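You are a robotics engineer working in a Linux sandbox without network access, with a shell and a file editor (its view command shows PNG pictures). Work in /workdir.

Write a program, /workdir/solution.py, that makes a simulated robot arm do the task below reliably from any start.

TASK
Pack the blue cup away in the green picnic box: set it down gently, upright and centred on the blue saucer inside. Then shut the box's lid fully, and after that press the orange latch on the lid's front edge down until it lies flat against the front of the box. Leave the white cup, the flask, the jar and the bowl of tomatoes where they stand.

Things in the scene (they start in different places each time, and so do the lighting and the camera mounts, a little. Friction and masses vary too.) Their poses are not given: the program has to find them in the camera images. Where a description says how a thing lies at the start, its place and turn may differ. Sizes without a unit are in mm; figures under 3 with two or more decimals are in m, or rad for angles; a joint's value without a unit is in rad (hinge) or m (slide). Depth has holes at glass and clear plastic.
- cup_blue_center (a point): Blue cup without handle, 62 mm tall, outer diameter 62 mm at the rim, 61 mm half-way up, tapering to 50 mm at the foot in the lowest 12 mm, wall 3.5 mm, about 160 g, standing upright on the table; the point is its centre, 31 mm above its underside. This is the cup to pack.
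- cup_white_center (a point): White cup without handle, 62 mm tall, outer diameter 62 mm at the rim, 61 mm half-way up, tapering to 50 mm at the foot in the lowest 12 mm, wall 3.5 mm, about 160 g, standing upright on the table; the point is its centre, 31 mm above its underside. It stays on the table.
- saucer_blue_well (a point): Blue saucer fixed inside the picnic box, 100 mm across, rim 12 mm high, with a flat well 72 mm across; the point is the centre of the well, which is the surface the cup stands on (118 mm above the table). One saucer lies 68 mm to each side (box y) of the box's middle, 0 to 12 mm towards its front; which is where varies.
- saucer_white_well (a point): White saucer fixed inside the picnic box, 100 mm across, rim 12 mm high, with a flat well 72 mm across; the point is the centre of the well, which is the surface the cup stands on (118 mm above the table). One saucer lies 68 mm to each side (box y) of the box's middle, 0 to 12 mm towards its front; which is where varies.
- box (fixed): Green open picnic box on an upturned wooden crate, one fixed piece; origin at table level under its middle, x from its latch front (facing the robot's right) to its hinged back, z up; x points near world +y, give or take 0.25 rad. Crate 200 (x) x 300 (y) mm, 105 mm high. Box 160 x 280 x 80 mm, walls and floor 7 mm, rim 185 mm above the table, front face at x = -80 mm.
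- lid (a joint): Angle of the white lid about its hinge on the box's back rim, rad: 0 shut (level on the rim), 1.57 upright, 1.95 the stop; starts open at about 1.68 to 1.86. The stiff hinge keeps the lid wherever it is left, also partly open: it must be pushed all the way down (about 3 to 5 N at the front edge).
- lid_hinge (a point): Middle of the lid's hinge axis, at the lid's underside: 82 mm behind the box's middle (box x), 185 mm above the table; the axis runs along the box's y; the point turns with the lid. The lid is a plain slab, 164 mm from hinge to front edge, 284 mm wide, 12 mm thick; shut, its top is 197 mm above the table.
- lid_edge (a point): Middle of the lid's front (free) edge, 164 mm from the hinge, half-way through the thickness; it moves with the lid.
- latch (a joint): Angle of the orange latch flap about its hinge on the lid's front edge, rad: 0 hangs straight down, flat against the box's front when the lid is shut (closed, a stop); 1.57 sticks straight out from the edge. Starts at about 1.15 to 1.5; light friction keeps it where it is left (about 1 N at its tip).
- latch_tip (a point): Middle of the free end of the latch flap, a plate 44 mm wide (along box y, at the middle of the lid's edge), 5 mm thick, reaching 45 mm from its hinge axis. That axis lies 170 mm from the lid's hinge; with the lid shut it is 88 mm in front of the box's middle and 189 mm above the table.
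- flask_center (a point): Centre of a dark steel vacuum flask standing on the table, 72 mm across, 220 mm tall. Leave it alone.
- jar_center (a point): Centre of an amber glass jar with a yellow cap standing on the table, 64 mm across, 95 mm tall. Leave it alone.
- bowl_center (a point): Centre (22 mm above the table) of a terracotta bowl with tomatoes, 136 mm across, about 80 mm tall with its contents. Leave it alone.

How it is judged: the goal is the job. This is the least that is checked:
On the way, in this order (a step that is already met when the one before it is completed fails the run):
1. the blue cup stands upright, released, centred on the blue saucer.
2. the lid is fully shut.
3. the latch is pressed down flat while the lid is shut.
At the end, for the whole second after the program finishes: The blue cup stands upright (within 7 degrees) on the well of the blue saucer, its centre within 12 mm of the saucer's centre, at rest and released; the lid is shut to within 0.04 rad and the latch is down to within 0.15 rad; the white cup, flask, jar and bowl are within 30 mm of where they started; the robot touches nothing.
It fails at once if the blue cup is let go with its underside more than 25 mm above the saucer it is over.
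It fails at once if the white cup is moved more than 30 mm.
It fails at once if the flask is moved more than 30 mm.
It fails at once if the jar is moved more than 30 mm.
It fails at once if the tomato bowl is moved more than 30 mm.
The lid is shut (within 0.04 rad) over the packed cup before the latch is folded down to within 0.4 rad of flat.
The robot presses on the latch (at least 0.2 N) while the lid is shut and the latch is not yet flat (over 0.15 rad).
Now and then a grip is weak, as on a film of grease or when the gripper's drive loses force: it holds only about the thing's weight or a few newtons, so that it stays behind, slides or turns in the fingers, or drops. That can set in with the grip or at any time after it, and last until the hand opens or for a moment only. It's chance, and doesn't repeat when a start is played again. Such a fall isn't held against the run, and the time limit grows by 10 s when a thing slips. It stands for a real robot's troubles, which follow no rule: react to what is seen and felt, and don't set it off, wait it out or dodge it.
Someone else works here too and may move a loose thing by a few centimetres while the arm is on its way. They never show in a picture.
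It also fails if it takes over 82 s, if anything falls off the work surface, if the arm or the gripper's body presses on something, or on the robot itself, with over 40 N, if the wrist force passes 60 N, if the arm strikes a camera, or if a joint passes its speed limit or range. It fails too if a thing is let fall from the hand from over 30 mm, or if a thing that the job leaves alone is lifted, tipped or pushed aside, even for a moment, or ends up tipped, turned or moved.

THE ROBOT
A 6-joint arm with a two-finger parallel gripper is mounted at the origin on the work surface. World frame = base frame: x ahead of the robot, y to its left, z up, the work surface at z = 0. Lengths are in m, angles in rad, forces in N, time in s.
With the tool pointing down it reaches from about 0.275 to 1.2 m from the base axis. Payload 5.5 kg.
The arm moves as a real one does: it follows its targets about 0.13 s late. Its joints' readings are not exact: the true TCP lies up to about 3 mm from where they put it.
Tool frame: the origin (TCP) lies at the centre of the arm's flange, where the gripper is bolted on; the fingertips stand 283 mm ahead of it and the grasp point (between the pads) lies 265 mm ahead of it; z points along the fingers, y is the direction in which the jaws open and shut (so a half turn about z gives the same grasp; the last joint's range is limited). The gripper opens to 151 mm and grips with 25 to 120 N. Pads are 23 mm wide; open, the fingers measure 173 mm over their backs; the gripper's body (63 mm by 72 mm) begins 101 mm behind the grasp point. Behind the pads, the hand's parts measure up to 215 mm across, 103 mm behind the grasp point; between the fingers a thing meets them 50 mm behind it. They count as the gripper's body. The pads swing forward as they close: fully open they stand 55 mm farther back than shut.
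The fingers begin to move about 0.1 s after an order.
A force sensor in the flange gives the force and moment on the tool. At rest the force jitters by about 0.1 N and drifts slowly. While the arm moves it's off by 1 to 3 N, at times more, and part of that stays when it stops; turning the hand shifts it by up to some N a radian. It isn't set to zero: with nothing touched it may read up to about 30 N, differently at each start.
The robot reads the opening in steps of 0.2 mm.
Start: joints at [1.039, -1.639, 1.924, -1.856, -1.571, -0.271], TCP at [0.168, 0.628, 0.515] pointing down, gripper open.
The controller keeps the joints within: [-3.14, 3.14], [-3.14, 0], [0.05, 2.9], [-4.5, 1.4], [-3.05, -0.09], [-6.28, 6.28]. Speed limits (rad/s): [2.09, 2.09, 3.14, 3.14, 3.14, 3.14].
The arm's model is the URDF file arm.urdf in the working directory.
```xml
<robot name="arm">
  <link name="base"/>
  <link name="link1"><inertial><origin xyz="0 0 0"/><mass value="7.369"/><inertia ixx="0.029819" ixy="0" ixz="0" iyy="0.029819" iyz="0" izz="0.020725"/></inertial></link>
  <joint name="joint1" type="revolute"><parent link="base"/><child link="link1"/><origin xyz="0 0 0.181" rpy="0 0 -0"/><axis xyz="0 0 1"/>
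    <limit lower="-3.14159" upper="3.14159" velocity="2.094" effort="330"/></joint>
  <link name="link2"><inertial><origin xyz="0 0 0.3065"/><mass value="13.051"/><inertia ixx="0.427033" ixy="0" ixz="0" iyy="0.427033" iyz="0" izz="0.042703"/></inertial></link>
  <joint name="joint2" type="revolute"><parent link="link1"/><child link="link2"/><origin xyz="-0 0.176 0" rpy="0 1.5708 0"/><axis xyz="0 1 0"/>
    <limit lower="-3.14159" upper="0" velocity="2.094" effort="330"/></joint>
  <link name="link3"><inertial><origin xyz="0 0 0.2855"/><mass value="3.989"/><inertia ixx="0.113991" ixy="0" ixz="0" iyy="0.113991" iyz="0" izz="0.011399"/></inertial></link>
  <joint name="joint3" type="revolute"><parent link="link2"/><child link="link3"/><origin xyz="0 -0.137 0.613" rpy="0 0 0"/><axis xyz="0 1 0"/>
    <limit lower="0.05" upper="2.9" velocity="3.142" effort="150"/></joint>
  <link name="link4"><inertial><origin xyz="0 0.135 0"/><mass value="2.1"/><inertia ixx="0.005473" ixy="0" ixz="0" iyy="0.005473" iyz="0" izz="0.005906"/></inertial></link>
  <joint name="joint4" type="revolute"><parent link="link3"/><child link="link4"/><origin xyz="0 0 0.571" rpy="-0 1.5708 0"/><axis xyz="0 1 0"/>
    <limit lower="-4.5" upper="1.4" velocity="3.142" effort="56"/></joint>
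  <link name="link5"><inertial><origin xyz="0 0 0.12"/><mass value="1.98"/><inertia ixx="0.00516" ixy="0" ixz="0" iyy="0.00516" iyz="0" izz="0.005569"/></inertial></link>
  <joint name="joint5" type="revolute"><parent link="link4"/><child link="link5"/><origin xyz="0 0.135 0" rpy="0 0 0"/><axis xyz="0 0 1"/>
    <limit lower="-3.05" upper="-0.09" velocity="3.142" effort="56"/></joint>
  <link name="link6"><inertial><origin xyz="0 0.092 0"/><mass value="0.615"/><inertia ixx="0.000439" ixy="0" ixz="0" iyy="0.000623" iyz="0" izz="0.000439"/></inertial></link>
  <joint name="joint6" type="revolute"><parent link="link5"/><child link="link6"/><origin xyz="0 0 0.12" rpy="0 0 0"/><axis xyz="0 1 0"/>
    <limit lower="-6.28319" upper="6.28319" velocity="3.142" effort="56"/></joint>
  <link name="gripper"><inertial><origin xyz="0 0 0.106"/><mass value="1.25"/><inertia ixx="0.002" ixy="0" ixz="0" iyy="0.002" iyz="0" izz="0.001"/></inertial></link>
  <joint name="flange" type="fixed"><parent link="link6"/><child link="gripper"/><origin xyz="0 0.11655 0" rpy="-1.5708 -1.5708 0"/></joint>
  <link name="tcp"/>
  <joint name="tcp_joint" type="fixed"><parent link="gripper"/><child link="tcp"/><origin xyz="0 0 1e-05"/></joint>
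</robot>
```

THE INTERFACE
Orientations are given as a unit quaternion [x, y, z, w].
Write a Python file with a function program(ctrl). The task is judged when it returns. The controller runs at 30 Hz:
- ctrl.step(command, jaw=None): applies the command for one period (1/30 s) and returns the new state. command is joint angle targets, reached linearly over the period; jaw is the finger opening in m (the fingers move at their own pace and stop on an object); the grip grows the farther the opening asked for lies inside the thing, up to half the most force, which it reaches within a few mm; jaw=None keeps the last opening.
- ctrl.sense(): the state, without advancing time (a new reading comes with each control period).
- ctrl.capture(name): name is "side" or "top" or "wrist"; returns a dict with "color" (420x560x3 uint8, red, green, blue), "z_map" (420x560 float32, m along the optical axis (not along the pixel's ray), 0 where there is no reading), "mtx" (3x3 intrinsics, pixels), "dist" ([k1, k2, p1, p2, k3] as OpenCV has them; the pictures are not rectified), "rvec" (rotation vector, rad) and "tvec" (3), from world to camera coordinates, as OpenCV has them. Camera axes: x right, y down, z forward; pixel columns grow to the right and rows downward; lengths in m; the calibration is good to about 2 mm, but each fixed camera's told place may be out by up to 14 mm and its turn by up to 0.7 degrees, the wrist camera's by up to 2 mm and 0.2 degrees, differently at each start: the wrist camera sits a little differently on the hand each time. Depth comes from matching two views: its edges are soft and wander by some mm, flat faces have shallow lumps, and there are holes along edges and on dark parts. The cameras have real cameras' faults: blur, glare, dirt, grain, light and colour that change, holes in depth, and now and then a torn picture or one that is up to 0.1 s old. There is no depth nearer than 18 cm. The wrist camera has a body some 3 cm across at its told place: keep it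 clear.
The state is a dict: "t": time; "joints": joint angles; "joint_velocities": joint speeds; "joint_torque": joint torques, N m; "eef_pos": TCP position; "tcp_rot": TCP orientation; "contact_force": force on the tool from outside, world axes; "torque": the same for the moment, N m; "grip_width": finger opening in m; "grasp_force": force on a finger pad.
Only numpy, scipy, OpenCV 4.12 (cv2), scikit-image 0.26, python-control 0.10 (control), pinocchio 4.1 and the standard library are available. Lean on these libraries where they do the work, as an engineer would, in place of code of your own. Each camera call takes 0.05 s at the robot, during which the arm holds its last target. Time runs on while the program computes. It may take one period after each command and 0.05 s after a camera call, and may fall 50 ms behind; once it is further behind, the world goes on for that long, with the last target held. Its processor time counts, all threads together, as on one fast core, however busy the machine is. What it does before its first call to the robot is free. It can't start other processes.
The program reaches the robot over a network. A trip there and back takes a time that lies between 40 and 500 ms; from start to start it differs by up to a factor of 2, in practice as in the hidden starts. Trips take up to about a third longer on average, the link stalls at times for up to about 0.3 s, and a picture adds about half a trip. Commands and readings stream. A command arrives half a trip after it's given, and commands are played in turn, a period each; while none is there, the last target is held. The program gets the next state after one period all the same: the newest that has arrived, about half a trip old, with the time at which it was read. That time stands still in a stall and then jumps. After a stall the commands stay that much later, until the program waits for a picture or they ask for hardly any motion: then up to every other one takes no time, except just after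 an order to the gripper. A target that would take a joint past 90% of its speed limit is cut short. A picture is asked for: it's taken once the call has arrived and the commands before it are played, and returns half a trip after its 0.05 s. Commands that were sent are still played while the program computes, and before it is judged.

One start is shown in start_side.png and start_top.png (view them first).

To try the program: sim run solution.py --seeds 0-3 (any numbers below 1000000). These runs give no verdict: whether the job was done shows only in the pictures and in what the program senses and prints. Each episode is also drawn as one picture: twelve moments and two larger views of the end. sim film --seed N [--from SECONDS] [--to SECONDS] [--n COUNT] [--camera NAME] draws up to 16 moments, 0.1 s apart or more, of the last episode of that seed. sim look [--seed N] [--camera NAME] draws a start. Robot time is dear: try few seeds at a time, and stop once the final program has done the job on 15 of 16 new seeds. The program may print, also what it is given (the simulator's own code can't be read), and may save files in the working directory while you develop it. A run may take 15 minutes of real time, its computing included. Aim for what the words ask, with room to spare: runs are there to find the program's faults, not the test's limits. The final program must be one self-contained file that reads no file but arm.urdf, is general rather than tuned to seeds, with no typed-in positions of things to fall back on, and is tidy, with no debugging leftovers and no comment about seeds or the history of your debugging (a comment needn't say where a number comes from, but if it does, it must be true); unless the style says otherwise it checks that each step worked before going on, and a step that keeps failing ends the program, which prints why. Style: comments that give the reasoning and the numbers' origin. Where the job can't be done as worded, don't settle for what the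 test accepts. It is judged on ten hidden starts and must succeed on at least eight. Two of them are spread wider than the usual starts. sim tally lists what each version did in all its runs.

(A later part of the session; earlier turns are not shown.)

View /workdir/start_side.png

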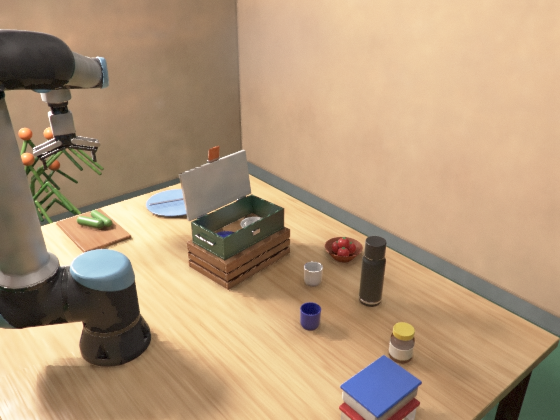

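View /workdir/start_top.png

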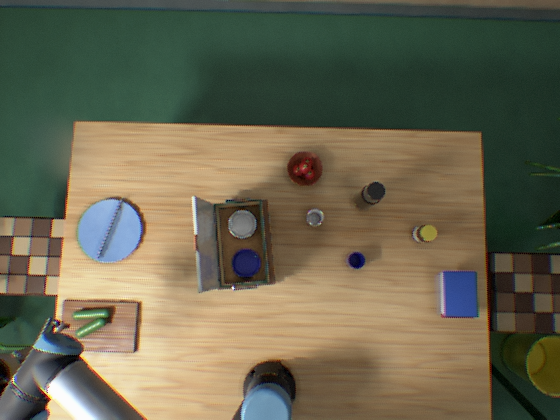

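```bash
cd /workdir; cat > solution.py <<'E'
"""Pack the blue cup into the picnic box, shut the lid and fold the latch down.

The fixed cameras may be out by some 3 cm at the table, so they only say where to look. Everything
the hand touches is measured by fitting its known shape to the wrist camera's depth, every contact
is ended by the force sensor, and every step is checked in a fresh picture.

Units are m, rad, N and s. Sizes come from the task description unless a comment says otherwise.
A hand pose is [x, y, z, yaw, tilt]: the grasp point, the heading of the hand's camera side, and
its lean towards that side. The jaw axis is always level. The hand frame is the tool frame moved
to the grasp point.
"""
from dataclasses import dataclass, replace

import cv2
import numpy as np
import pinocchio as pin
from scipy import ndimage
from scipy.interpolate import CubicSpline
from scipy.optimize import least_squares

UP = np.array([0.0, 0.0, 1.0])
PERIOD = 1 / 30

# Hand
GRASP_POINT = 0.265          # ahead of the flange
FINGERTIP = 0.018            # ahead of the grasp point, with the fingers shut
PAD_HALF_WIDTH = 0.0115
FINGER_LINK = 0.080          # swing radius that gives the stated 55 mm retreat when fully open
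JAW_WIDE = 0.151             # fingers out of the camera's way
JAW_AROUND_CUP = 0.085       # 12 mm free on each side of the cup, and as much to the box's end wall
JAW_GRIP = 0.045             # far enough inside the cup for the full grip
MAX_TILT = np.radians(55)    # a little more than the 45 degrees needed to stand a fallen cup up
WRIST_CAMERA = np.array([0.100, -0.021, -0.205])   # hand frame, from the camera's told pose

# Cup
CUP_HALF_HEIGHT = 0.031
CUP_RADIUS = 0.0307          # mean of the straight part of the wall
CUP_WALL = 0.0035
CUP_TAPER = (0.012, 0.0057)  # height of the foot's taper, and the radius it takes off
CUP_FLOOR = 0.008            # inside floor above the underside, measured in wrist depth pictures
GRIP_ABOVE_CENTRE = 0.008    # the cup hangs from the pads, and the knuckles stay above the box's rim

# Box, in its own frame
RIM = 0.185
WELL = 0.118
SAUCER_RADIUS = 0.050
SAUCER_Y = 0.068
SAUCER_X = (-0.012, 0.0)
HINGE = np.array([0.082, 0.0, RIM])
LID_LENGTH = 0.164
LID_THICKNESS = 0.012
LATCH_AXIS = np.array([-0.088, 0.0, 0.189])   # with the lid shut
LATCH_LENGTH = 0.045
LATCH_THICKNESS = 0.005

# Heights of the grasp point
CARRY_HEIGHT = 0.285         # a carried cup's underside passes 25 mm above the flask
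OVER_LID = 0.450             # the fingertips pass 30 mm above the open lid's latch


class Failure(Exception):
    """A step has failed for good; the message says why."""


class CupLost(Exception):
    """The cup has left the fingers."""


def rot_y(angle):
    return pin.rpy.rpyToMatrix(0.0, float(angle), 0.0)


def rot_z(angle):
    return pin.rpy.rpyToMatrix(0.0, 0.0, float(angle))


def wrap(angle, around=0.0):
    """The same direction, within half a turn of `around`."""
    return (angle - around + np.pi) % (2 * np.pi) - np.pi + around


def hand_rotation(pose):
    return rot_z(pose[3]) @ rot_y(pose[4]) @ np.diag([1.0, -1.0, -1.0])


def shifted(pose, offset):
    return np.r_[pose[:3] + offset, pose[3:]]


def backed_off(pose, distance):
    return shifted(pose, -distance * hand_rotation(pose)[:, 2])


def fingertip_reach(opening):
    """How far the fingertips stand ahead of the grasp point at this opening."""
    return FINGERTIP - FINGER_LINK + np.sqrt(FINGER_LINK ** 2 - (opening / 2) ** 2)


def thinned(points, count):
    return points[np.linspace(0, len(points) - 1, min(count, len(points))).astype(int)]


# ---------------------------------------------------------------------------------------------
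# The arm
# ---------------------------------------------------------------------------------------------

class Arm:
    """Cartesian moves, force-ended moves and the gripper, on top of the joint controller."""

    def __init__(self, ctrl):
        self.model = pin.buildModelFromUrdf("arm.urdf")
        self.data = self.model.createData()
        self.tcp = self.model.getFrameId("tcp")
        self.ctrl = ctrl
        self.state = ctrl.sense()
        self.target = np.array(self.state["joints"])
        position, rotation = self.forward(self.target)
        self.pose = np.r_[position, np.arctan2(rotation[1, 0], rotation[0, 0]), 0.0]
        self.force_zero = np.zeros(3)

    def forward(self, joints):
        pin.framesForwardKinematics(self.model, self.data, np.asarray(joints))
        frame = self.data.oMf[self.tcp]
        return frame.translation + GRASP_POINT * frame.rotation[:, 2], frame.rotation.copy()

    def inverse(self, pose, joints):
        """Newton's method from `joints`; None if the pose is out of reach or near a joint limit."""
        rotation = hand_rotation(pose)
        goal = pin.SE3(rotation, pose[:3] - GRASP_POINT * rotation[:, 2])
        joints = joints.copy()
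        for _ in range(30):
            pin.framesForwardKinematics(self.model, self.data, joints)
            error = pin.log6(self.data.oMf[self.tcp].actInv(goal)).vector
            if np.abs(error).max() < 1e-6:
                room = np.minimum(joints - self.model.lowerPositionLimit,
                                  self.model.upperPositionLimit - joints)
                return joints if room.min() > 0.03 else None
            jacobian = pin.computeFrameJacobian(self.model, self.data, joints, self.tcp, pin.LOCAL)
            change = np.linalg.solve(jacobian, error)
            joints += change / max(1.0, np.abs(change).max() / 0.5)   # short steps keep the branch
        return None

    def wrist_centres(self, pose):
        """Centres of the three wrist housings at this pose; None if it can't be reached."""
        if self.inverse(pose, self.target) is None:
            return None
        return np.array([self.data.oMi[joint].translation for joint in (4, 5, 6)])

    def position(self):
        return self.forward(self.state["joints"])[0]

    def step(self, joints=None, jaw=None):
        if joints is not None:
            self.target = joints
        self.state = self.ctrl.step(self.target, jaw)

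    def wait(self, seconds):
        for _ in range(round(seconds / PERIOD)):
            self.step()

    def settle(self):
        """Wait until the arm has caught up, and then for the 0.1 s by which a picture may be old."""
        for _ in range(45):
            if np.abs(self.state["joints"] - self.target).max() < 6e-4:
                break
            self.step()
        self.wait(0.1)

    def jaw(self, opening, wait=True):
        """Order an opening, and wait until the fingers have reached it or stopped on something."""
        self.step(jaw=opening)
        if not wait:
            return
        start = moved = self.state["t"]
        width = self.state["grip_width"]
        while abs(self.state["grip_width"] - opening) > 0.001 and self.state["t"] - start < 2.0:
            self.step()
            if abs(self.state["grip_width"] - width) > 0.0005:
                moved, width = self.state["t"], self.state["grip_width"]
            if self.state["t"] - moved > 0.25 and self.state["t"] - start > 0.6:
                break

    def sensor_force(self):
        return self.forward(self.state["joints"])[1].T @ self.state["contact_force"]

    def tare(self):
        """Zero the force at rest. The offset turns with the hand, so it is kept in the hand frame."""
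        self.settle()
        readings = []
        for _ in range(4):
            self.step()
            readings.append(self.sensor_force())
        self.force_zero = np.mean(readings, axis=0)

    def force(self):
        return self.forward(self.state["joints"])[1] @ (self.sensor_force() - self.force_zero)

    def stop(self):
        """Hold the last measured position, which takes back the motion that is still under way."""
        self.step(np.array(self.state["joints"]))
        self.pose = np.r_[self.position(), self.pose[3:]]

    def follow(self, poses, speed=0.6, force_limit=None):
        """Move through evenly spaced poses, the first being the present one, with minimum jerk.

        Returns False if the move was ended by a force above `force_limit`.
        """
        path = [self.target]
        for pose in poses[1:]:
            path.append(self.inverse(pose, path[-1]))
            if path[-1] is None:
                raise Failure(f"the arm can't reach {np.round(pose, 3)}")
        spline = CubicSpline(np.linspace(0, 1, len(path)), path)
        length = np.linalg.norm(np.diff(np.array(poses)[:, :3], axis=0), axis=1).sum()
        joint_rate = np.abs(np.diff(path, axis=0)).max(axis=0) * (len(path) - 1)
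        # A minimum-jerk move peaks at 1.875 L / T in speed and 5.77 L / T^2 in acceleration.
        # Joints are kept to 70 % of their speed limits and the hand to 2 m/s^2.
        duration = max(0.25, 1.875 * length / speed, np.sqrt(5.77 * length / 2.0),
                       1.875 * np.max(joint_rate / (0.7 * self.model.velocityLimit)))
        for s in np.linspace(0, 1, int(duration / PERIOD) + 2)[1:]:
            self.step(spline(s ** 3 * (10 - 15 * s + 6 * s * s)))
            if force_limit and np.linalg.norm(self.force()) > force_limit:
                self.stop()
                return False
        self.pose = np.array(poses[-1])
        return True

    def move(self, pose, speed=0.6, force_limit=None):
        if np.abs(pose - self.pose).max() < 2e-4:
            return True
        return self.follow(np.linspace(self.pose, pose, 16), speed, force_limit)

    def press(self, direction, reach, force):
        """Creep along `direction` until the hand pushes with `force`; False if it never does.

        The target never leads the measured position by more than 2.5 mm, which bounds the
        overshoot whatever the link's delay or stalls.
        """
        start, travel = self.pose.copy(), 0.0
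        for _ in range(round((reach / 0.005 + 1.0) / PERIOD)):
            if -self.force() @ direction > force:
                self.stop()
                return True
            done = (self.position() - start[:3]) @ direction
            if done > reach - 0.0003:
                break
            travel = min(travel + 0.012 * PERIOD, done + 0.0025, reach)
            self.pose = shifted(start, travel * direction)
            self.step(self.inverse(self.pose, self.target))
        return False


# ---------------------------------------------------------------------------------------------
# Pictures
# ---------------------------------------------------------------------------------------------

class View:
    """One picture, with a world point, a covered area and a blueness for each pixel."""

    def __init__(self, shot, rays):
        self.shot = shot
        rotation = cv2.Rodrigues(shot["rvec"])[0]
        depth = shot["z_map"]
        self.eye = -rotation.T @ shot["tvec"]
        self.points = (rays * depth[..., None]) @ rotation.astype(np.float32) + self.eye
        self.valid = depth > 0
        self.area = (depth / shot["mtx"][0, 0]) ** 2
        # A ratio, so that exposure matters little; the constant quiets the grain in dark pixels.
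        red, green, blue = cv2.split(cv2.blur(shot["color"], (3, 3)).astype(np.float32))
        other = np.maximum(red, green)
        self.blueness = (blue - other) / (blue + other + 20)

    def discard(self, mask, border):
        """Drop these pixels and a border round them, where soft edges smear the depth."""
        kernel = np.ones((2 * border + 1, 2 * border + 1), np.uint8)
        self.valid &= cv2.dilate(mask.astype(np.uint8), kernel) == 0

    def level(self):
        """Take out a fixed camera's error in height and tilt, knowing that the table is z = 0."""
        table = self.points[self.valid & (np.abs(self.points[..., 2]) < 0.04)]
        table = thinned(table, 1000)
        plane = least_squares(lambda c: table[:, :2] @ c[:2] + c[2] - table[:, 2], np.zeros(3),
                              loss="cauchy", f_scale=0.004).x
        self.points[..., 2] -= self.points[..., :2] @ plane[:2] + plane[2]

    def blueness_at(self, points):
        """Blueness where a grid of world points appears in the picture."""
        pixels = cv2.projectPoints(points.reshape(-1, 3), self.shot["rvec"], self.shot["tvec"],
                                   self.shot["mtx"], self.shot["dist"])[0]
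        pixels = pixels.reshape(*points.shape[:2], 2).astype(np.float32)
        return cv2.remap(self.blueness, pixels, None, cv2.INTER_LINEAR)


class Cameras:
    def __init__(self, arm):
        self.arm = arm
        self.rays = {}

    def capture(self, name):
        shot = self.arm.ctrl.capture(name)
        if name not in self.rays:
            height, width = shot["z_map"].shape
            pixels = np.dstack(np.meshgrid(np.arange(width), np.arange(height))).astype(np.float32)
            rays = cv2.undistortPoints(pixels.reshape(-1, 1, 2), shot["mtx"], shot["dist"])
            self.rays[name] = np.dstack([rays.reshape(height, width, 2),
                                         np.ones((height, width), np.float32)])
        return View(shot, self.rays[name])

    def fixed(self, name):
        view = self.capture(name)
        view.level()
        return view

    def wrist(self):
        """A picture taken at rest, without the hand's own fingers."""
        self.arm.settle()
        view = self.capture("wrist")
        opening = self.arm.state["grip_width"]
        position, rotation = self.arm.forward(self.arm.state["joints"])
        x, y, z = np.moveaxis((view.points - position) @ rotation, -1, 0)
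        outside_pad = np.abs(y) - opening / 2
        behind_tip = fingertip_reach(opening) - z
        pads = (np.abs(x) < 0.016) & (outside_pad > -0.002) & (outside_pad < 0.020) & (behind_tip > -0.003)
        links = (np.abs(x) < 0.026) & (np.abs(y) < 0.110) & (behind_tip > 0.050)
        view.discard(view.valid & (pads | links), 3)
        return view


# ---------------------------------------------------------------------------------------------
# The box
# ---------------------------------------------------------------------------------------------

@dataclass
class Box:
    x: float
    y: float
    z: float       # the table's height as the wrist camera sees it, so that its error cancels
    yaw: float
    lid: float
    latch: float

    def world(self, points):
        return np.asarray(points) @ rot_z(self.yaw).T + (self.x, self.y, self.z)

    def local(self, points):
        return (np.asarray(points) - (self.x, self.y, self.z)) @ rot_z(self.yaw)

    def hand_pose(self, point, tilt=0.0):
        """The hand at a point of the box frame: jaws along the box, camera away from the lid."""
        return np.r_[self.world(point), self.yaw - np.pi, tilt]

    def covers(self, points, margin=0.0):
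        """Whether points lie over the crate."""
        return (np.abs(self.local(points)[..., :2]) < np.add((0.100, 0.150), margin)).all(axis=-1)

    def parts(self):
        """Cuboids (centre, rotation, half size): crate, floor, four walls, lid and latch."""
        square, lid = np.eye(3), rot_y(self.lid)
        latch = rot_y(self.lid + self.latch)
        latch_axis = HINGE + lid @ (LATCH_AXIS - HINGE)
        return [((0, 0, 0.0525), square, (0.100, 0.150, 0.0525)),
                ((0, 0, 0.1085), square, (0.080, 0.140, 0.0035)),
                *[((x, 0, 0.145), square, (0.0035, 0.140, 0.040)) for x in (-0.0765, 0.0765)],
                *[((0, y, 0.145), square, (0.080, 0.0035, 0.040)) for y in (-0.1365, 0.1365)],
                (HINGE + lid @ (-LID_LENGTH / 2, 0, LID_THICKNESS / 2), lid,
                 (LID_LENGTH / 2, 0.142, LID_THICKNESS / 2)),
                (latch_axis + latch @ (0, 0, -LATCH_LENGTH / 2), latch,
                 (LATCH_THICKNESS / 2, 0.022, LATCH_LENGTH / 2))]

    def distance(self, points):
        """Distance from world points to the box; zero inside its parts."""
        local = self.local(points)
        return np.min([np.linalg.norm(np.maximum(np.abs((local - centre) @ rotation) - half, 0), axis=-1)
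                       for centre, rotation, half in self.parts()], axis=0)

    def misfit(self, points, eye):
        """Distance to the nearest face turned to the eye, so a thin wall can't fit by its far side."""
        local, eye = self.local(points), self.local(eye)
        nearest = np.full(len(points), np.inf)
        for centre, rotation, half in self.parts():
            point, seen_from = (local - centre) @ rotation, (eye - centre) @ rotation
            outside = np.maximum(np.abs(point) - half, 0) ** 2
            total = outside.sum(axis=1)
            for axis in np.flatnonzero(np.abs(seen_from) > half):
                across = point[:, axis] - np.sign(seen_from[axis]) * half[axis]
                nearest = np.minimum(nearest, total - outside[:, axis] + across ** 2)
        return np.sqrt(np.maximum(nearest, 0))

    def fitted(self, points, eye, names, scales):
        """Fit the named fields to points, forgiving less at each of `scales`."""
        def trial(values):
            return replace(self, **dict(zip(names, values)))

        values = [getattr(self, name) for name in names]
        for scale in scales:
            values = least_squares(lambda v: trial(v).misfit(points, eye), values, loss="cauchy",
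                                   f_scale=scale, x_scale="jac", ftol=1e-3, max_nfev=20).x
        return trial(values)

    def surface_points(self, view, margin):
        """The points of a view that may lie on the box, without the table and the box's contents."""
        points = view.points[::2, ::2][view.valid[::2, ::2]]
        x, y, z = self.local(points).T
        contents = (np.abs(x) < 0.066) & (np.abs(y) < 0.126) & (z < RIM - 0.002)
        points = thinned(points[(z > 0.07) & ~contents], 3000)
        return thinned(points[self.distance(points) < margin], 900)


def rough_box(view):
    """The box from overhead: the patch between crate and rim height that has the crate's size."""
    height = view.points[..., 2]
    patches = view.valid & (height > 0.085) & (height < RIM + 0.025)
    labels, count = ndimage.label(ndimage.binary_opening(ndimage.binary_closing(patches), iterations=2))
    best, best_error = None, 0.12
    for label in range(1, count + 1):
        outline = view.points[(labels == label) & patches][:, :2].astype(np.float32)
        if len(outline) < 200:
            continue
        (x, y), size, angle = cv2.minAreaRect(outline)
        error = abs(min(size) - 0.200) + abs(max(size) - 0.300)
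        if error < best_error:
            short_side = np.radians(angle) + (np.pi / 2 if size[0] > size[1] else 0)
            # Box x is the short side and points near world +y. The lid and the latch start out
            # at the middle of their stated ranges.
            best, best_error = Box(x, y, 0.0, short_side % np.pi, 1.77, 1.33), error
    return best


def measure_box(view, guess):
    """The open box in a wrist view, or None if the shape doesn't fit."""
    box = guess
    for margin, scales in ((0.05, (0.015, 0.005)), (0.015, (0.002,))):
        points = box.surface_points(view, margin)
        if len(points) < 300:
            return None
        box = box.fitted(points, view.eye, ("x", "y", "z", "yaw", "lid"), scales)
    return box if np.mean(box.misfit(points, view.eye) < 0.003) > 0.75 else None


def measure_saucer(view, box):
    """The centre of the blue saucer's well, or None if no blue disc lies where a saucer can be."""
    xs, ys = np.arange(-0.075, 0.0651, 0.001), np.arange(-0.135, 0.1351, 0.001)
    x, y = np.meshgrid(xs, ys, indexing="ij")
    # A plan of the box's inside in 1 mm cells, at the height of the saucer's edge.
    plan = view.blueness_at(box.world(np.dstack([x, y, np.full_like(x, WELL + 0.004)])))
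    plan = np.clip(plan, 0, 0.12)
    half = round(SAUCER_RADIUS / 0.001) + 5
    disc = np.hypot(*np.mgrid[-half:half + 1, -half:half + 1]) <= SAUCER_RADIUS / 0.001
    match = cv2.matchTemplate(plan, disc.astype(np.float32), cv2.TM_CCOEFF_NORMED)
    _, score, _, (column, row) = cv2.minMaxLoc(match)
    centre = np.array([xs[row + half], ys[column + half], WELL])
    plausible = (abs(abs(centre[1]) - SAUCER_Y) < 0.005
                 and SAUCER_X[0] - 0.005 < centre[0] < SAUCER_X[1] + 0.005)
    return box.world(centre) if score > 0.6 and plausible else None


def measure_lid(view, box):
    """The lid's angle: a scan of its whole range, then a fit with the box free to shift a little."""
    points = view.points[::3, ::3][view.valid[::3, ::3]]
    local = box.local(points) - HINGE
    swept = (np.hypot(local[:, 0], local[:, 2]) < LID_LENGTH) & (np.abs(local[:, 1]) < 0.135)
    points = thinned(points[swept & (local[:, 2] > 0.004)], 400)
    if len(points) < 100:
        return None
    box = min((replace(box, lid=angle) for angle in np.arange(0, 1.96, 0.1)),
              key=lambda trial: np.minimum(trial.misfit(points, view.eye), 0.015).sum())
    # Near shut the slope of the lid's top tells the angle, whatever the camera's error in height.
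    names = ("z", "lid") if box.lid < 0.25 else ("lid",)
    box = box.fitted(points, view.eye, names, (0.005, 0.002))
    return box.lid if np.mean(box.misfit(points, view.eye) < 0.003) > 0.7 else None


def measure_latch(view, box):
    """The latch's angle on the shut lid, from the slope of its outer face."""
    local = box.local(view.points[view.valid]) - LATCH_AXIS
    radius = np.hypot(local[:, 0], local[:, 2])
    # The middle of the plate only: depth is soft at its edges. The box's front is 8 mm behind the axis.
    plate = local[(np.abs(local[:, 1]) < 0.014) & (radius > 0.012) & (radius < 0.038) & (local[:, 0] < 0.003)]
    if len(plate) < 60:
        return None
    plate = thinned(plate, 400)

    def off_plane(values):
        return plate @ (rot_y(values[0]) @ (-1, 0, 0)) - values[1]

    start = np.median(np.arctan2(-plate[:, 0], -plate[:, 2]))
    fit = least_squares(off_plane, (start, LATCH_THICKNESS / 2), loss="cauchy", f_scale=0.001, x_scale="jac")
    return fit.x[0] if np.mean(np.abs(fit.fun) < 0.002) > 0.7 else None


# ---------------------------------------------------------------------------------------------
# The cup
# ---------------------------------------------------------------------------------------------

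@dataclass
class Cup:
    centre: np.ndarray
    axis: np.ndarray       # from foot to mouth

    def lean(self):
        return np.arccos(np.clip(self.axis[2], -1, 1))

    def in_hand(self, pose):
        rotation = hand_rotation(pose)
        return Cup(rotation.T @ (self.centre - pose[:3]), rotation.T @ self.axis)

    def in_world(self, pose):
        rotation = hand_rotation(pose)
        return Cup(rotation @ self.centre + pose[:3], rotation @ self.axis)

    def turn(self):
        """For a cup in the hand frame: its turn about the jaw axis; 0 has the mouth to the hand."""
        return np.arctan2(self.axis[0], -self.axis[2])

    def misfit(self, points, eye):
        """Distance to the wall or the floor, on whichever of their sides is turned to the eye."""
        offset = points - self.centre
        along = offset @ self.axis
        radial = offset - along[:, None] * self.axis
        radius = np.linalg.norm(radial, axis=1)
        height = along + CUP_HALF_HEIGHT
        outer_side = np.einsum("ij,ij->i", radial, eye - points) > 0
        wall_radius = (CUP_RADIUS - CUP_TAPER[1] * np.clip(1 - height / CUP_TAPER[0], 0, 1)
                       - CUP_WALL * ~outer_side)
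        wall = np.hypot(radius - wall_radius, np.maximum(np.abs(along) - CUP_HALF_HEIGHT, 0))
        floor_height = CUP_FLOOR if (eye - self.centre) @ self.axis > 0 else 0.0
        floor = np.hypot(height - floor_height, np.maximum(radius - (CUP_RADIUS - CUP_TAPER[1]), 0))
        return np.minimum(wall, floor)

    def fitted(self, points, eye):
        """The best fit near this pose, and its cost."""
        sideways = np.linalg.svd(self.axis[None])[2][1:]

        def trial(values):
            axis = self.axis + values[3:] @ sideways / CUP_HALF_HEIGHT
            return Cup(self.centre + values[:3], axis / np.linalg.norm(axis))

        values = np.zeros(5)
        for scale in (0.005, 0.0015):
            fit = least_squares(lambda v: trial(v).misfit(points, eye), values, loss="cauchy",
                                f_scale=scale, x_scale=0.01, ftol=1e-3, max_nfev=25)
            values = fit.x
        return trial(values), fit.cost


def loose_pixels(view, box):
    """Pixels that stand clear of the table and, over the crate, of the saucers' rims."""
    height = view.points[..., 2] - box.z
    return view.valid & (height > np.where(box.covers(view.points), WELL + 0.010, 0.006))


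def blue_spots(view, box, inside_box):
    """Places of blue patches no larger than the cup, the most convincing first."""
    mask = loose_pixels(view, box) & (view.blueness > 0.10) & (view.points[..., 2] < RIM + 0.04)
    mask &= (view.points[..., 2] < 0.085) | (inside_box & box.covers(view.points))
    labels, count = ndimage.label(ndimage.binary_dilation(mask, iterations=2))
    spots = []
    for label, window in enumerate(ndimage.find_objects(labels), 1):
        patch = (labels[window] == label) & mask[window]
        points, area = view.points[window][patch], view.area[window][patch]
        centre = np.median(points, axis=0)
        spread = np.percentile(np.linalg.norm(points[:, :2] - centre[:2], axis=1), 90)
        # No point of the cup is over 44 mm from its centre; its outline covers 30 to 50 cm^2.
        if area.sum() > 3e-4 and spread < 0.050:
            spots.append((area @ view.blueness[window][patch] ** 2, centre))
    return [centre for _, centre in sorted(spots, key=lambda spot: -spot[0])]


def measure_cup(view, box, guess):
    """The blue cup near `guess`, in whatever attitude; None if it isn't there."""
    near = loose_pixels(view, box) & (np.linalg.norm(view.points - guess.centre, axis=2) < 0.068)
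    samples = thinned(np.c_[view.points[near], view.blueness[near], view.area[near]], 3000)
    if len(samples) < 300:
        return None
    samples[:, 4] *= near.sum() / len(samples)
    samples = samples[box.distance(samples[:, :3]) > 0.004]
    if len(samples) < 200:
        return None
    points, blueness, area = samples[:, :3], samples[:, 3], samples[:, 4]

    def agreement(cup):
        """The share of the points at the cup that lie on it; 0 unless it is well seen and blue."""
        on = cup.misfit(points, view.eye) < 0.002
        if area[on].sum() < 6e-4 or np.mean(blueness[on] > 0.08) < 0.15:
            return 0.0
        return on.sum() / np.sum(np.linalg.norm(points - cup.centre, axis=1) < 0.047)

    cup, _ = guess.fitted(thinned(points, 500), view.eye)
    if agreement(cup) > 0.8 and cup.axis @ guess.axis > 0.9:
        return cup
    # Not as expected: start the fit from upright, upside down and eight ways of lying.
    axes = [UP, -UP] + [rot_z(heading)[:, 0] for heading in np.arange(8) * np.pi / 4]
    middle = np.median(points, axis=0) - 0.012 * UP      # the camera sees mostly the upper half
    starts = [cup] + [Cup(middle, axis) for axis in axes]
    cup, _ = min((start.fitted(thinned(points, 250), view.eye) for start in starts), key=lambda fit: fit[1])
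    cup, _ = cup.fitted(thinned(points, 500), view.eye)
    return cup if agreement(cup) > 0.65 else None


# ---------------------------------------------------------------------------------------------
# Keeping clear of things
# ---------------------------------------------------------------------------------------------

class HeightMap:
    """Heights of everything but the box and the blue cup, in 1 cm cells over the arm's reach."""
    CELL, REACH = 0.01, 1.3

    def __init__(self):
        size = round(2 * self.REACH / self.CELL)
        self.heights = np.zeros((size, size))
        self.columns = np.zeros((0, 3))

    def update(self, points, box, cup_centre):
        """New points replace the cells they fall in, as things may have been moved."""
        points = points[(np.abs(points[:, :2]) < self.REACH - self.CELL).all(axis=1)]
        points = points[~box.covers(points, 0.015) & (points[:, 2] < 0.25)]   # the flask is 0.22 tall
        cells = tuple(((points[:, :2] + self.REACH) / self.CELL).astype(int).T)
        self.heights[cells] = 0
        np.maximum.at(self.heights, cells, points[:, 2])
        cells = np.argwhere(self.heights > 0.02)
        columns = np.c_[(cells + 0.5) * self.CELL - self.REACH, self.heights[tuple(cells.T)]]
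        own = np.linalg.norm(columns[:, :2] - cup_centre[:2], axis=1) < 0.055
        self.heights[tuple(cells[own].T)] = 0
        self.columns = columns[~own]

    def distance(self, points):
        low, high = points[:, :2].min(axis=0) - 0.1, points[:, :2].max(axis=0) + 0.1
        near = self.columns[((self.columns[:, :2] > low) & (self.columns[:, :2] < high)).all(axis=1)]
        offset = points[:, None] - near
        offset[..., 2] = np.maximum(offset[..., 2], 0)
        return np.linalg.norm(offset, axis=2).min(axis=1, initial=1.0) - self.CELL / 2


def hand_spheres(opening):
    """Rows of x, y, z, radius in the hand frame that stand in for the hand and its camera.

    The knuckle's place follows from the stated 215 mm span; the links' width of 42 mm was
    measured in wrist depth pictures.
    """
    tip = fingertip_reach(opening)
    spheres = [(0, 0, z, 0.048) for z in (-0.14, -0.20, -0.26)] + [(*WRIST_CAMERA, 0.030)]
    for side in (-1, 1):
        for edge in (-1, 1):
            spheres += [(edge * 0.006, side * (opening / 2 + 0.005), tip - back, 0.0065)
                        for back in (0.005, 0.020, 0.035)]
            spheres.append((edge * 0.004, side * (opening / 2 + 0.010), tip - 0.048, 0.009))
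            knuckle = np.array([edge * 0.010, side * (opening / 2 + 0.021), tip - 0.066, 0.012])
            shoulder = np.array([edge * 0.010, side * 0.024, -0.128, 0.012])
            spheres += list(np.linspace(knuckle, shoulder, 4))
    return np.array(spheres)


# ---------------------------------------------------------------------------------------------
# The job
# ---------------------------------------------------------------------------------------------

class Job:
    STAND_OFF = 0.070        # before a grasp the fingertips wait about 30 mm from the cup
    MIN_CLEARANCE = 0.002
    YAWS = np.radians(np.arange(-180, 180, 15))

    def __init__(self, ctrl):
        self.arm = Arm(ctrl)
        self.cameras = Cameras(self.arm)
        self.obstacles = HeightMap()
        self.home = self.arm.pose.copy()
        self.box = None
        self.saucer = None
        self.cup_hint = None       # where to look for the cup first
        self.table_spot = None     # where the cup last was on the table: a place known to be free

    def report(self, message):
        print(f"{self.arm.state['t']:5.1f} s  {message}")

    def observe(self, measure, *args):
        """Measure in a wrist picture; a torn or stale picture gets two more tries."""
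        for _ in range(3):
            result = measure(self.cameras.wrist(), *args)
            if result is not None:
                return result
        return None

    # ----- moving about

    def clearance(self, pose, opening=JAW_AROUND_CUP):
        """The least gap between the hand or wrist and the table, the box or the other things."""
        wrist = self.arm.wrist_centres(pose)
        if wrist is None:
            return -1.0
        spheres = hand_spheres(opening)
        centres = np.vstack([spheres[:, :3] @ hand_rotation(pose).T + pose[:3], wrist])
        radii = np.r_[spheres[:, 3], np.full(len(wrist), 0.075)]
        gaps = np.minimum(self.box.distance(centres), self.obstacles.distance(centres))
        return np.min(np.minimum(gaps, centres[:, 2] - self.box.z) - radii)

    def best_pose(self, candidates):
        """Of (pose, cost) pairs, the one with the best mix of low cost and room for the hand.

        Room counts up to 25 mm, at the pose and on the way in, and is worth 1 per 25 mm.
        """
        best, best_score = None, -np.inf
        for pose, cost in sorted(candidates, key=lambda candidate: candidate[1]):
            if 1 - cost <= best_score:
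                break
            room = min(self.clearance(backed_off(pose, back)) for back in (0, self.STAND_OFF))
            score = min(room / 0.025, 1) - cost
            if room > self.MIN_CLEARANCE and score > best_score:
                best, best_score = pose, score
        return best

    def travel(self, goal, opening=JAW_AROUND_CUP):
        """Go up, across and to the goal's height; across above the lid if it is in the way."""
        for height in (CARRY_HEIGHT, OVER_LID):
            start, end = self.arm.pose.copy(), goal.copy()
            start[2], end[2] = max(start[2], height), max(end[2], height)
            if min(self.clearance(pose, opening) for pose in np.linspace(start, end, 10)) > 0.015:
                break
        for pose in (start, end, goal):
            self.arm.move(pose)

    def heading(self, yaw):
        """Yaws stay within half a turn of the one used at the box, so the last joint can't wind up."""
        return wrap(yaw, self.box.yaw - np.pi)

    def turning_cost(self, yaw):
        return 0.1 * abs(yaw - self.arm.pose[3])

    # ----- finding things

    def survey(self):
        """Find the box, the blue saucer and, roughly, the blue cup and the obstacles."""
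        for _ in range(4):
            top = self.cameras.fixed("top")
            rough = rough_box(top)
            if rough is not None:
                break
        else:
            raise Failure("the box isn't to be seen from overhead")
        spots = blue_spots(top, rough, False) or blue_spots(self.cameras.fixed("side"), rough, False)

        # From here the camera sees the whole floor over the front wall, and the front face too.
        lookout = np.array([-0.030, 0.0, 0.400])
        self.arm.move(np.r_[self.arm.pose[:2], OVER_LID, self.arm.pose[3:]])
        self.arm.move(rough.hand_pose(np.r_[lookout[:2], OVER_LID]), speed=0.8)
        self.box = rough
        for _ in range(4):
            self.arm.move(self.box.hand_pose(lookout))
            view = self.cameras.wrist()
            box = measure_box(view, self.box)
            if box is not None:
                self.box, self.saucer = box, measure_saucer(view, box)
                if self.saucer is not None:
                    break
        else:
            raise Failure("the wrist camera can't make out the box and its blue saucer")
        self.report(f"box at {box.x:.3f}, {box.y:.3f}, blue saucer at {np.round(self.saucer, 3)}")

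        # The box, seen by both cameras, shows how far the overhead camera is out.
        correction = np.array([box.x - rough.x, box.y - rough.y, 0.0])
        self.cup_hint = spots[0] + correction if spots else box.world((-0.3, 0, 0))
        top.discard(top.valid & (top.points[..., 2] > 0.25), 3)      # the arm and the lid
        self.obstacles.update(top.points[top.valid] + correction, box, self.cup_hint)

    def cup_in_view(self, view):
        for spot in blue_spots(view, self.box, True)[:2]:
            ground = self.box.z + (WELL if self.box.covers(spot) else 0.0)
            cup = measure_cup(view, self.box, Cup(np.r_[spot[:2], ground + CUP_HALF_HEIGHT], UP))
            if cup is not None:
                self.obstacles.update(view.points[::2, ::2][view.valid[::2, ::2]], self.box, cup.centre)
                return cup
        return None

    def look_for_cup(self, place, height):
        self.arm.jaw(JAW_WIDE, wait=False)
        self.travel(np.r_[place[:2], height, self.box.yaw - np.pi, 0.0], JAW_WIDE)
        return self.observe(self.cup_in_view)

    def find_cup(self):
        """Look where the cup should be, then in the box, then wherever the fixed cameras see blue."""
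        if self.box.covers(self.cup_hint, 0.05):
            places = [(self.box.world((-0.030, 0, 0)), 0.400), (self.box.world((-0.200, 0, 0)), 0.400)]
        else:
            places = [(self.cup_hint, CARRY_HEIGHT + 0.03), (self.box.world((-0.030, 0, 0)), 0.400)]
        for place, height in places:
            cup = self.look_for_cup(place, height)
            if cup is not None:
                return cup
        for arm_out_of_view in (False, True):
            if arm_out_of_view:
                self.travel(np.r_[self.home[:2], OVER_LID, self.arm.pose[3:]], JAW_WIDE)
                self.arm.settle()
            for name in ("top", "side"):
                for spot in blue_spots(self.cameras.fixed(name), self.box, False)[:1]:
                    cup = self.look_for_cup(spot, CARRY_HEIGHT + 0.03)
                    if cup is not None:
                        return cup
        raise Failure("the blue cup isn't to be found")

    # ----- the cup

    def grasp_pose(self, cup, yaw, tilt):
        """Pads a little towards whichever end of the cup is nearer the hand."""
        pose = np.r_[cup.centre, yaw, tilt]
        towards_hand = -hand_rotation(pose)[:, 2]
        pads = cup.centre + 0.014 * np.clip(2 * cup.axis @ towards_hand, -1, 1) * cup.axis
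        return np.r_[pads - (0.014 - GRIP_ABOVE_CENTRE) * towards_hand, yaw, tilt]

    def plan_grasp(self, cup):
        """Grip across the cup, from as nearly in front of its mouth as there is room for."""
        tilts = np.radians(np.arange(-45, 46, 15))
        if cup.lean() < np.radians(12):
            yaws, tilts = self.box.yaw + self.YAWS, [0.0]
        elif cup.lean() > np.radians(168):
            yaws, tilts = self.box.yaw + self.YAWS[::2], tilts[::3]
        else:
            yaws = np.arctan2(cup.axis[1], cup.axis[0]) + np.array([0, np.pi])
        poses = [self.grasp_pose(cup, self.heading(yaw), tilt) for yaw in yaws for tilt in tilts]
        pose = self.best_pose([(pose, self.turning_cost(pose[3]) + 2 * abs(cup.in_hand(pose).turn()))
                               for pose in poses])
        if pose is None:
            raise Failure("there is no room for the fingers around the blue cup")
        return pose

    def pick(self, cup):
        """Grip the cup. Returns its pose in the hand frame, or None to start over."""
        arm = self.arm
        arm.jaw(JAW_AROUND_CUP, wait=False)
        # Someone may move the cup while the arm is on its way: look again from close by.
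        for _ in range(3):
            grasp = self.plan_grasp(cup)
            before = backed_off(grasp, self.STAND_OFF)
            if np.abs(before[3:] - arm.pose[3:]).max() < 0.1 and np.linalg.norm(before[:3] - arm.pose[:3]) < 0.06:
                arm.move(before)
            else:
                self.travel(before)
            planned, cup = cup, self.observe(self.cup_in_view)
            if cup is None:
                return None
            self.cup_hint = cup.centre
            if np.linalg.norm(cup.centre - planned.centre) < 0.006 and cup.axis @ planned.axis > 0.97:
                break
            self.report("the cup has moved")
        else:
            return None
        grasp = self.grasp_pose(cup, *grasp[3:])
        arm.move(backed_off(grasp, self.STAND_OFF))
        arm.tare()
        if arm.move(grasp, speed=0.12, force_limit=10):
            seen = self.observe(measure_cup, self.box, cup)
            if seen is not None and np.linalg.norm(seen.centre - cup.centre) < 0.005:
                arm.jaw(JAW_GRIP)
                held = self.observe(measure_cup, self.box, seen) if self.holding() else None
                if held is not None and arm.state["grasp_force"] > 20:
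                    if not self.box.covers(cup.centre):
                        self.table_spot = np.r_[cup.centre[:2], self.box.z]
                    return held.in_hand(arm.pose)
        self.report("no good grip on the cup; trying again")
        self.let_go()
        return None

    def holding(self):
        """With nothing between them the fingers close on to JAW_GRIP; the cup's foot is 50 mm wide."""
        return self.arm.state["grip_width"] > JAW_GRIP + 0.003

    def let_go(self):
        self.arm.jaw(JAW_AROUND_CUP)
        self.arm.move(backed_off(self.arm.pose, self.STAND_OFF), speed=0.25)

    def check_hold(self, held):
        """The cup's pose in the hand as it is now."""
        self.arm.settle()
        if self.holding():
            seen = self.observe(measure_cup, self.box, held.in_world(self.arm.pose))
            if self.holding():
                return held if seen is None else seen.in_hand(self.arm.pose)
        raise CupLost

    @staticmethod
    def resting_pose(held, spot, yaw):
        """The hand pose that rests the cup on `spot`: upright if it can, else a quarter turn nearer."""
        turn = held.turn()
        quarters = np.ceil(max(abs(turn) - MAX_TILT, 0) / (np.pi / 2))
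        pose = np.r_[spot + CUP_HALF_HEIGHT * UP, yaw, np.sign(turn) * quarters * np.pi / 2 - turn]
        return shifted(pose, -hand_rotation(pose) @ held.centre)

    def plan_on_saucer(self, held):
        if abs(held.turn()) > MAX_TILT:
            return None
        return self.best_pose([(self.resting_pose(held, self.saucer, self.heading(self.box.yaw + np.pi + turn)),
                                abs(turn)) for turn in self.YAWS])

    def plan_on_table(self, held):
        """A spot at or around the last one on the table, with room for the cup and the hand."""
        around = [np.zeros(3)] + [0.08 * rot_z(heading)[:, 0] for heading in self.YAWS[::4]]
        candidates, spots = [], []
        for offset in around:
            spot = self.table_spot + offset
            centre = (spot + CUP_HALF_HEIGHT * UP)[None]
            if offset.any() and min(self.obstacles.distance(centre)[0], self.box.distance(centre)[0]) < 0.06:
                continue
            for yaw in self.heading(self.arm.pose[3] + self.YAWS[::2]):
                candidates.append((self.resting_pose(held, spot, yaw), self.turning_cost(yaw) + 0.5 * offset.any()))
                spots.append(spot)
        pose = self.best_pose(candidates)
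        if pose is None:
            raise Failure("there is no room to set the cup down for a new grip")
        return pose, next(spot for spot, candidate in zip(spots, candidates) if candidate[0] is pose)

    def set_down(self, held, spot, yaw):
        """From above `spot`: lower the cup, feel for the surface, and only then let go."""
        arm = self.arm
        self.cup_hint = spot
        arm.tare()
        # The cup may slide or turn on the way down, so it is measured again 20 mm above the surface.
        near = shifted(self.resting_pose(held, spot, yaw), 0.020 * UP)
        if arm.pose[2] > near[2] + 0.015:
            if not arm.move(near, speed=0.20, force_limit=10):
                arm.move(shifted(arm.pose, 0.015 * UP))
            held = self.check_hold(held)
        rest = self.resting_pose(held, spot, yaw)
        # The last 5 mm, which the measurements can't vouch for, are felt.
        touched = not arm.move(shifted(rest, 0.005 * UP), speed=0.06, force_limit=8)
        if not touched:
            arm.tare()
            touched = arm.press(-UP, 0.012, 3.0)
        if not self.holding():
            raise CupLost
        # A weak grip lets the cup slide up the pads without much force; then the height must tell.
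        if arm.pose[2] - rest[2] > 0.015:
            raise Failure("something is in the way under the cup")
        self.let_go()

    def deliver(self, held):
        """Take the gripped cup to the saucer, or to the table if it needs a new grip first."""
        arm = self.arm
        from_table = not self.box.covers(arm.pose[:3])
        arm.move(shifted(arm.pose, 0.020 * UP), speed=0.15)
        gripped, held = held, self.check_hold(held)
        if np.linalg.norm(held.centre - gripped.centre) > 0.004 and from_table:
            self.report("the cup slides in the fingers; setting it back for a new grip")
            turn = self.resting_pose(held, self.table_spot, arm.pose[3])[4] - arm.pose[4]
            if abs(turn) < 0.4:
                return self.set_down(held, self.table_spot, arm.pose[3])

        pose = self.plan_on_saucer(held)
        if pose is not None:
            self.carry(pose)
            held = self.check_hold(held)
            pose = self.plan_on_saucer(held)
        if pose is not None:
            spot = self.saucer
        else:
            self.report("the cup can't go on the saucer as it is held; taking it to the table")
            pose, spot = self.plan_on_table(held)
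        self.carry(pose)
        self.set_down(held, spot, pose[3])

    def carry(self, pose):
        """Bring the cup above `pose`, noting how far it came."""
        above = np.r_[pose[:2], CARRY_HEIGHT, pose[3:]]
        start = self.arm.pose[:3]
        self.travel(above)
        self.cup_hint = above[:3] if self.holding() else (start + above[:3]) / 2
        if not self.holding():
            raise CupLost

    def seated(self, cup):
        """Well inside the 12 mm and 7 degrees that count as centred and upright."""
        offset = cup.centre - CUP_HALF_HEIGHT * UP - self.saucer
        return np.linalg.norm(offset[:2]) < 0.006 and abs(offset[2]) < 0.005 and cup.lean() < np.radians(5)

    def pack_cup(self):
        cup = self.find_cup()
        self.table_spot = np.r_[cup.centre[:2], self.box.z]
        for _ in range(6):
            self.cup_hint = cup.centre
            held = self.pick(cup)
            try:
                if held is not None:
                    self.deliver(held)
                cup = self.observe(self.cup_in_view) or self.find_cup()
            except CupLost:
                self.report("the cup has slipped out of the fingers")
                self.arm.jaw(JAW_AROUND_CUP)
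                cup = self.find_cup()
            if self.seated(cup):
                off = np.linalg.norm((cup.centre - self.saucer)[:2])
                self.report(f"cup stands {1000 * off:.1f} mm from the saucer's centre, "
                            f"leaning {np.degrees(cup.lean()):.1f} degrees")
                return
        raise Failure("the cup still isn't on its saucer after six grips")

    # ----- lid and latch

    def pusher_pose(self, corner, side, tilt):
        """The pose that puts an edge of the shut fingertips on `corner` (box frame).

        `side` is +1 for the edge on the camera's side, -1 for the other.
        """
        pose = self.box.hand_pose(corner, tilt)
        return shifted(pose, -hand_rotation(pose) @ (side * PAD_HALF_WIDTH, 0, FINGERTIP))

    def inspect_front(self):
        """Lid and latch angles, seen from in front and above with the fingers beside the latch."""
        self.arm.move(self.box.hand_pose((-0.130, 0.0, 0.290), 0.35))
        return self.observe(measure_lid, self.box), self.observe(measure_latch, self.box)

    def shut_lid(self):
        arm, box = self.arm, self.box
        # Push 135 mm from the hinge: a long lever, and yet the open lid's edge meets the pads, not
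        # the links. Push 75 mm aside, on the side nearer the robot, so that nothing meets the latch.
        radius, aside = 0.135, 0.075

        def on_lid(angle):
            return self.pusher_pose(HINGE + rot_y(angle) @ (-radius, aside, LID_THICKNESS), +1, 0.0)

        for _ in range(3):
            arm.jaw(0.0, wait=False)
            first = min(box.lid + 0.2, np.pi / 2)
            # A lid that leans back is first swept upright, from 20 mm behind its top edge.
            behind = max(-LID_LENGTH * np.cos(box.lid), 0) + 0.020 if box.lid > 1.3 else 0.0
            start = shifted(on_lid(first), behind * rot_z(box.yaw)[:, 0])
            for pose in (arm.pose, start):
                arm.move(np.r_[pose[:2], OVER_LID, pose[3:]])
            arm.move(start, speed=0.4)
            arm.tare()
            # The hinge takes about 6 N here. The arc stops 5 mm short and the rest is felt.
            if (arm.move(on_lid(first), speed=0.15, force_limit=25)
                    and arm.follow([on_lid(angle) for angle in np.linspace(first, 0.04, 24)], 0.18, 25)):
                arm.settle()
                arm.press(-UP, 0.012, 13.0)
            arm.move(np.r_[arm.pose[:2], max(arm.pose[2] + 0.03, 0.290), arm.pose[3:]], speed=0.3)
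            angle = self.observe(measure_lid, box)
            if angle is None:
                raise Failure("the wrist camera can't make out the lid")
            box.lid = angle
            self.report(f"lid at {angle:.3f} rad")
            if angle < 0.025:
                box.lid = 0.0
                return
        raise Failure("the lid won't shut")

    def press_latch(self):
        arm, box = self.arm, self.box
        inwards = rot_z(box.yaw)[:, 0]
        # The hand leans 20 degrees away from the box, so that only the fingertips' edge touches.
        # That edge rides round the latch's hinge, two thirds of the way out along the flap.
        tilt, radius = 0.35, 0.030

        def on_latch(angle):
            return self.pusher_pose(LATCH_AXIS + rot_y(angle) @ (-LATCH_THICKNESS / 2, 0, -radius), -1, tilt)

        above = shifted(on_latch(np.pi / 2), 0.030 * UP)
        for _ in range(3):
            arm.move(np.r_[above[:2], arm.pose[2], above[3:]])
            arm.move(above, speed=0.3)
            arm.tare()
            if (arm.move(on_latch(np.pi / 2), speed=0.10, force_limit=15)
                    and arm.follow([on_latch(angle) for angle in np.linspace(np.pi / 2, 0.17, 16)], 0.06, 15)):
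                arm.settle()
                arm.press(inwards, 0.012, 6.0)
            # Straight back before rising: rubbing upwards on the latch could lift the lid.
            arm.move(shifted(arm.pose, -0.040 * inwards), speed=0.2)
            arm.jaw(JAW_AROUND_CUP, wait=False)
            lid, latch = self.inspect_front()
            if lid is None or latch is None:
                raise Failure("the wrist camera can't make out the lid and its latch")
            self.report(f"latch at {latch:.3f} rad, lid at {lid:.3f} rad")
            if lid > 0.03:
                box.lid = lid
                self.shut_lid()
            elif latch < 0.10:
                return
            arm.jaw(0.0)
        raise Failure("the latch won't lie flat")


def program(ctrl):
    job = Job(ctrl)
    try:
        job.survey()
        job.pack_cup()
        job.shut_lid()
        job.press_latch()
        job.report("done")
    except Failure as failure:
        job.report(f"stopped: {failure}")
E
cat > dev/t1.py <<'E'
import numpy as np,pickle,cv2,glob,sys,time
sys.path.insert(0,'.');from solution import *
np.set_printoptions(precision=4,suppress=True)
class Fake:
    def __init__(s,st): s.s=st
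    def sense(s): return s.s
    def step(s,q,j=None): return s.s
    def capture(s,n): return s.c
def mk(entry):
    tag,n,c,s=entry;f=Fake(s);f.c=c;cam=Cameras(Arm(f));return cam.wrist() if n=='wrist' else cam.fixed(n)
if __name__=='__main__':
  import matplotlib; matplotlib.use('Agg'); import matplotlib.pyplot as plt
  f,a=plt.subplots(2,3,figsize=(18,12))
  for j,fn in enumerate(sorted(glob.glob('dev/p1_*.pkl'))):
    log,st=pickle.load(open(fn,'rb'))
    V=[mk(l) for l in log[:7]]
    t=time.time();rb=rough_box(V[0]);print(rb,blue_spots(V[0],rb,False),blue_spots(V[1],rb,False),time.time()-t)
    for v in V[2:4]:
        t=time.time();b=measure_box(v,rb);p=b.surface_points(v,.015);print(b,np.mean(b.misfit(p,v.eye)<.003),time.time()-t);s=measure_saucer(v,b);print(s,b.local(s),measure_lid(v,b))
    for d in [(.03,.03,.1),(-.03,.03,-.1),(.03,-.03,-.1),(-.03,-.03,.1)]:
        print('  pert',measure_box(v,replace(rb,x=rb.x+d[0],y=rb.y+d[1],yaw=rb.yaw+d[2])))
    L=b.local(v.points[v.valid]);L=L[np.abs(L[:,1])<.1];a[j,0].plot(L[:,0],L[:,2],',');a[j,0].axis([-.12,.15,.08,.36]);a[j,0].grid()
    for k,v in enumerate((V[4],V[6])):
        t=time.time();sp=blue_spots(v,b,True);c=measure_cup(v,b,Cup(np.r_[sp[0][:2],.031],UP));print(sp,c,time.time()-t)
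        P=v.points[v.valid]-c.centre;h=P@c.axis;r=np.linalg.norm(P-h[:,None]*c.axis,axis=1);a[j,1+k].plot(r,h+.031,'.',ms=1);a[j,1+k].axis([0,.06,-.005,.07]);a[j,1+k].grid()
  plt.tight_layout();plt.savefig('dev/a.png',dpi=85)
E
OMP_NUM_THREADS=1 python3 dev/t1.py
```

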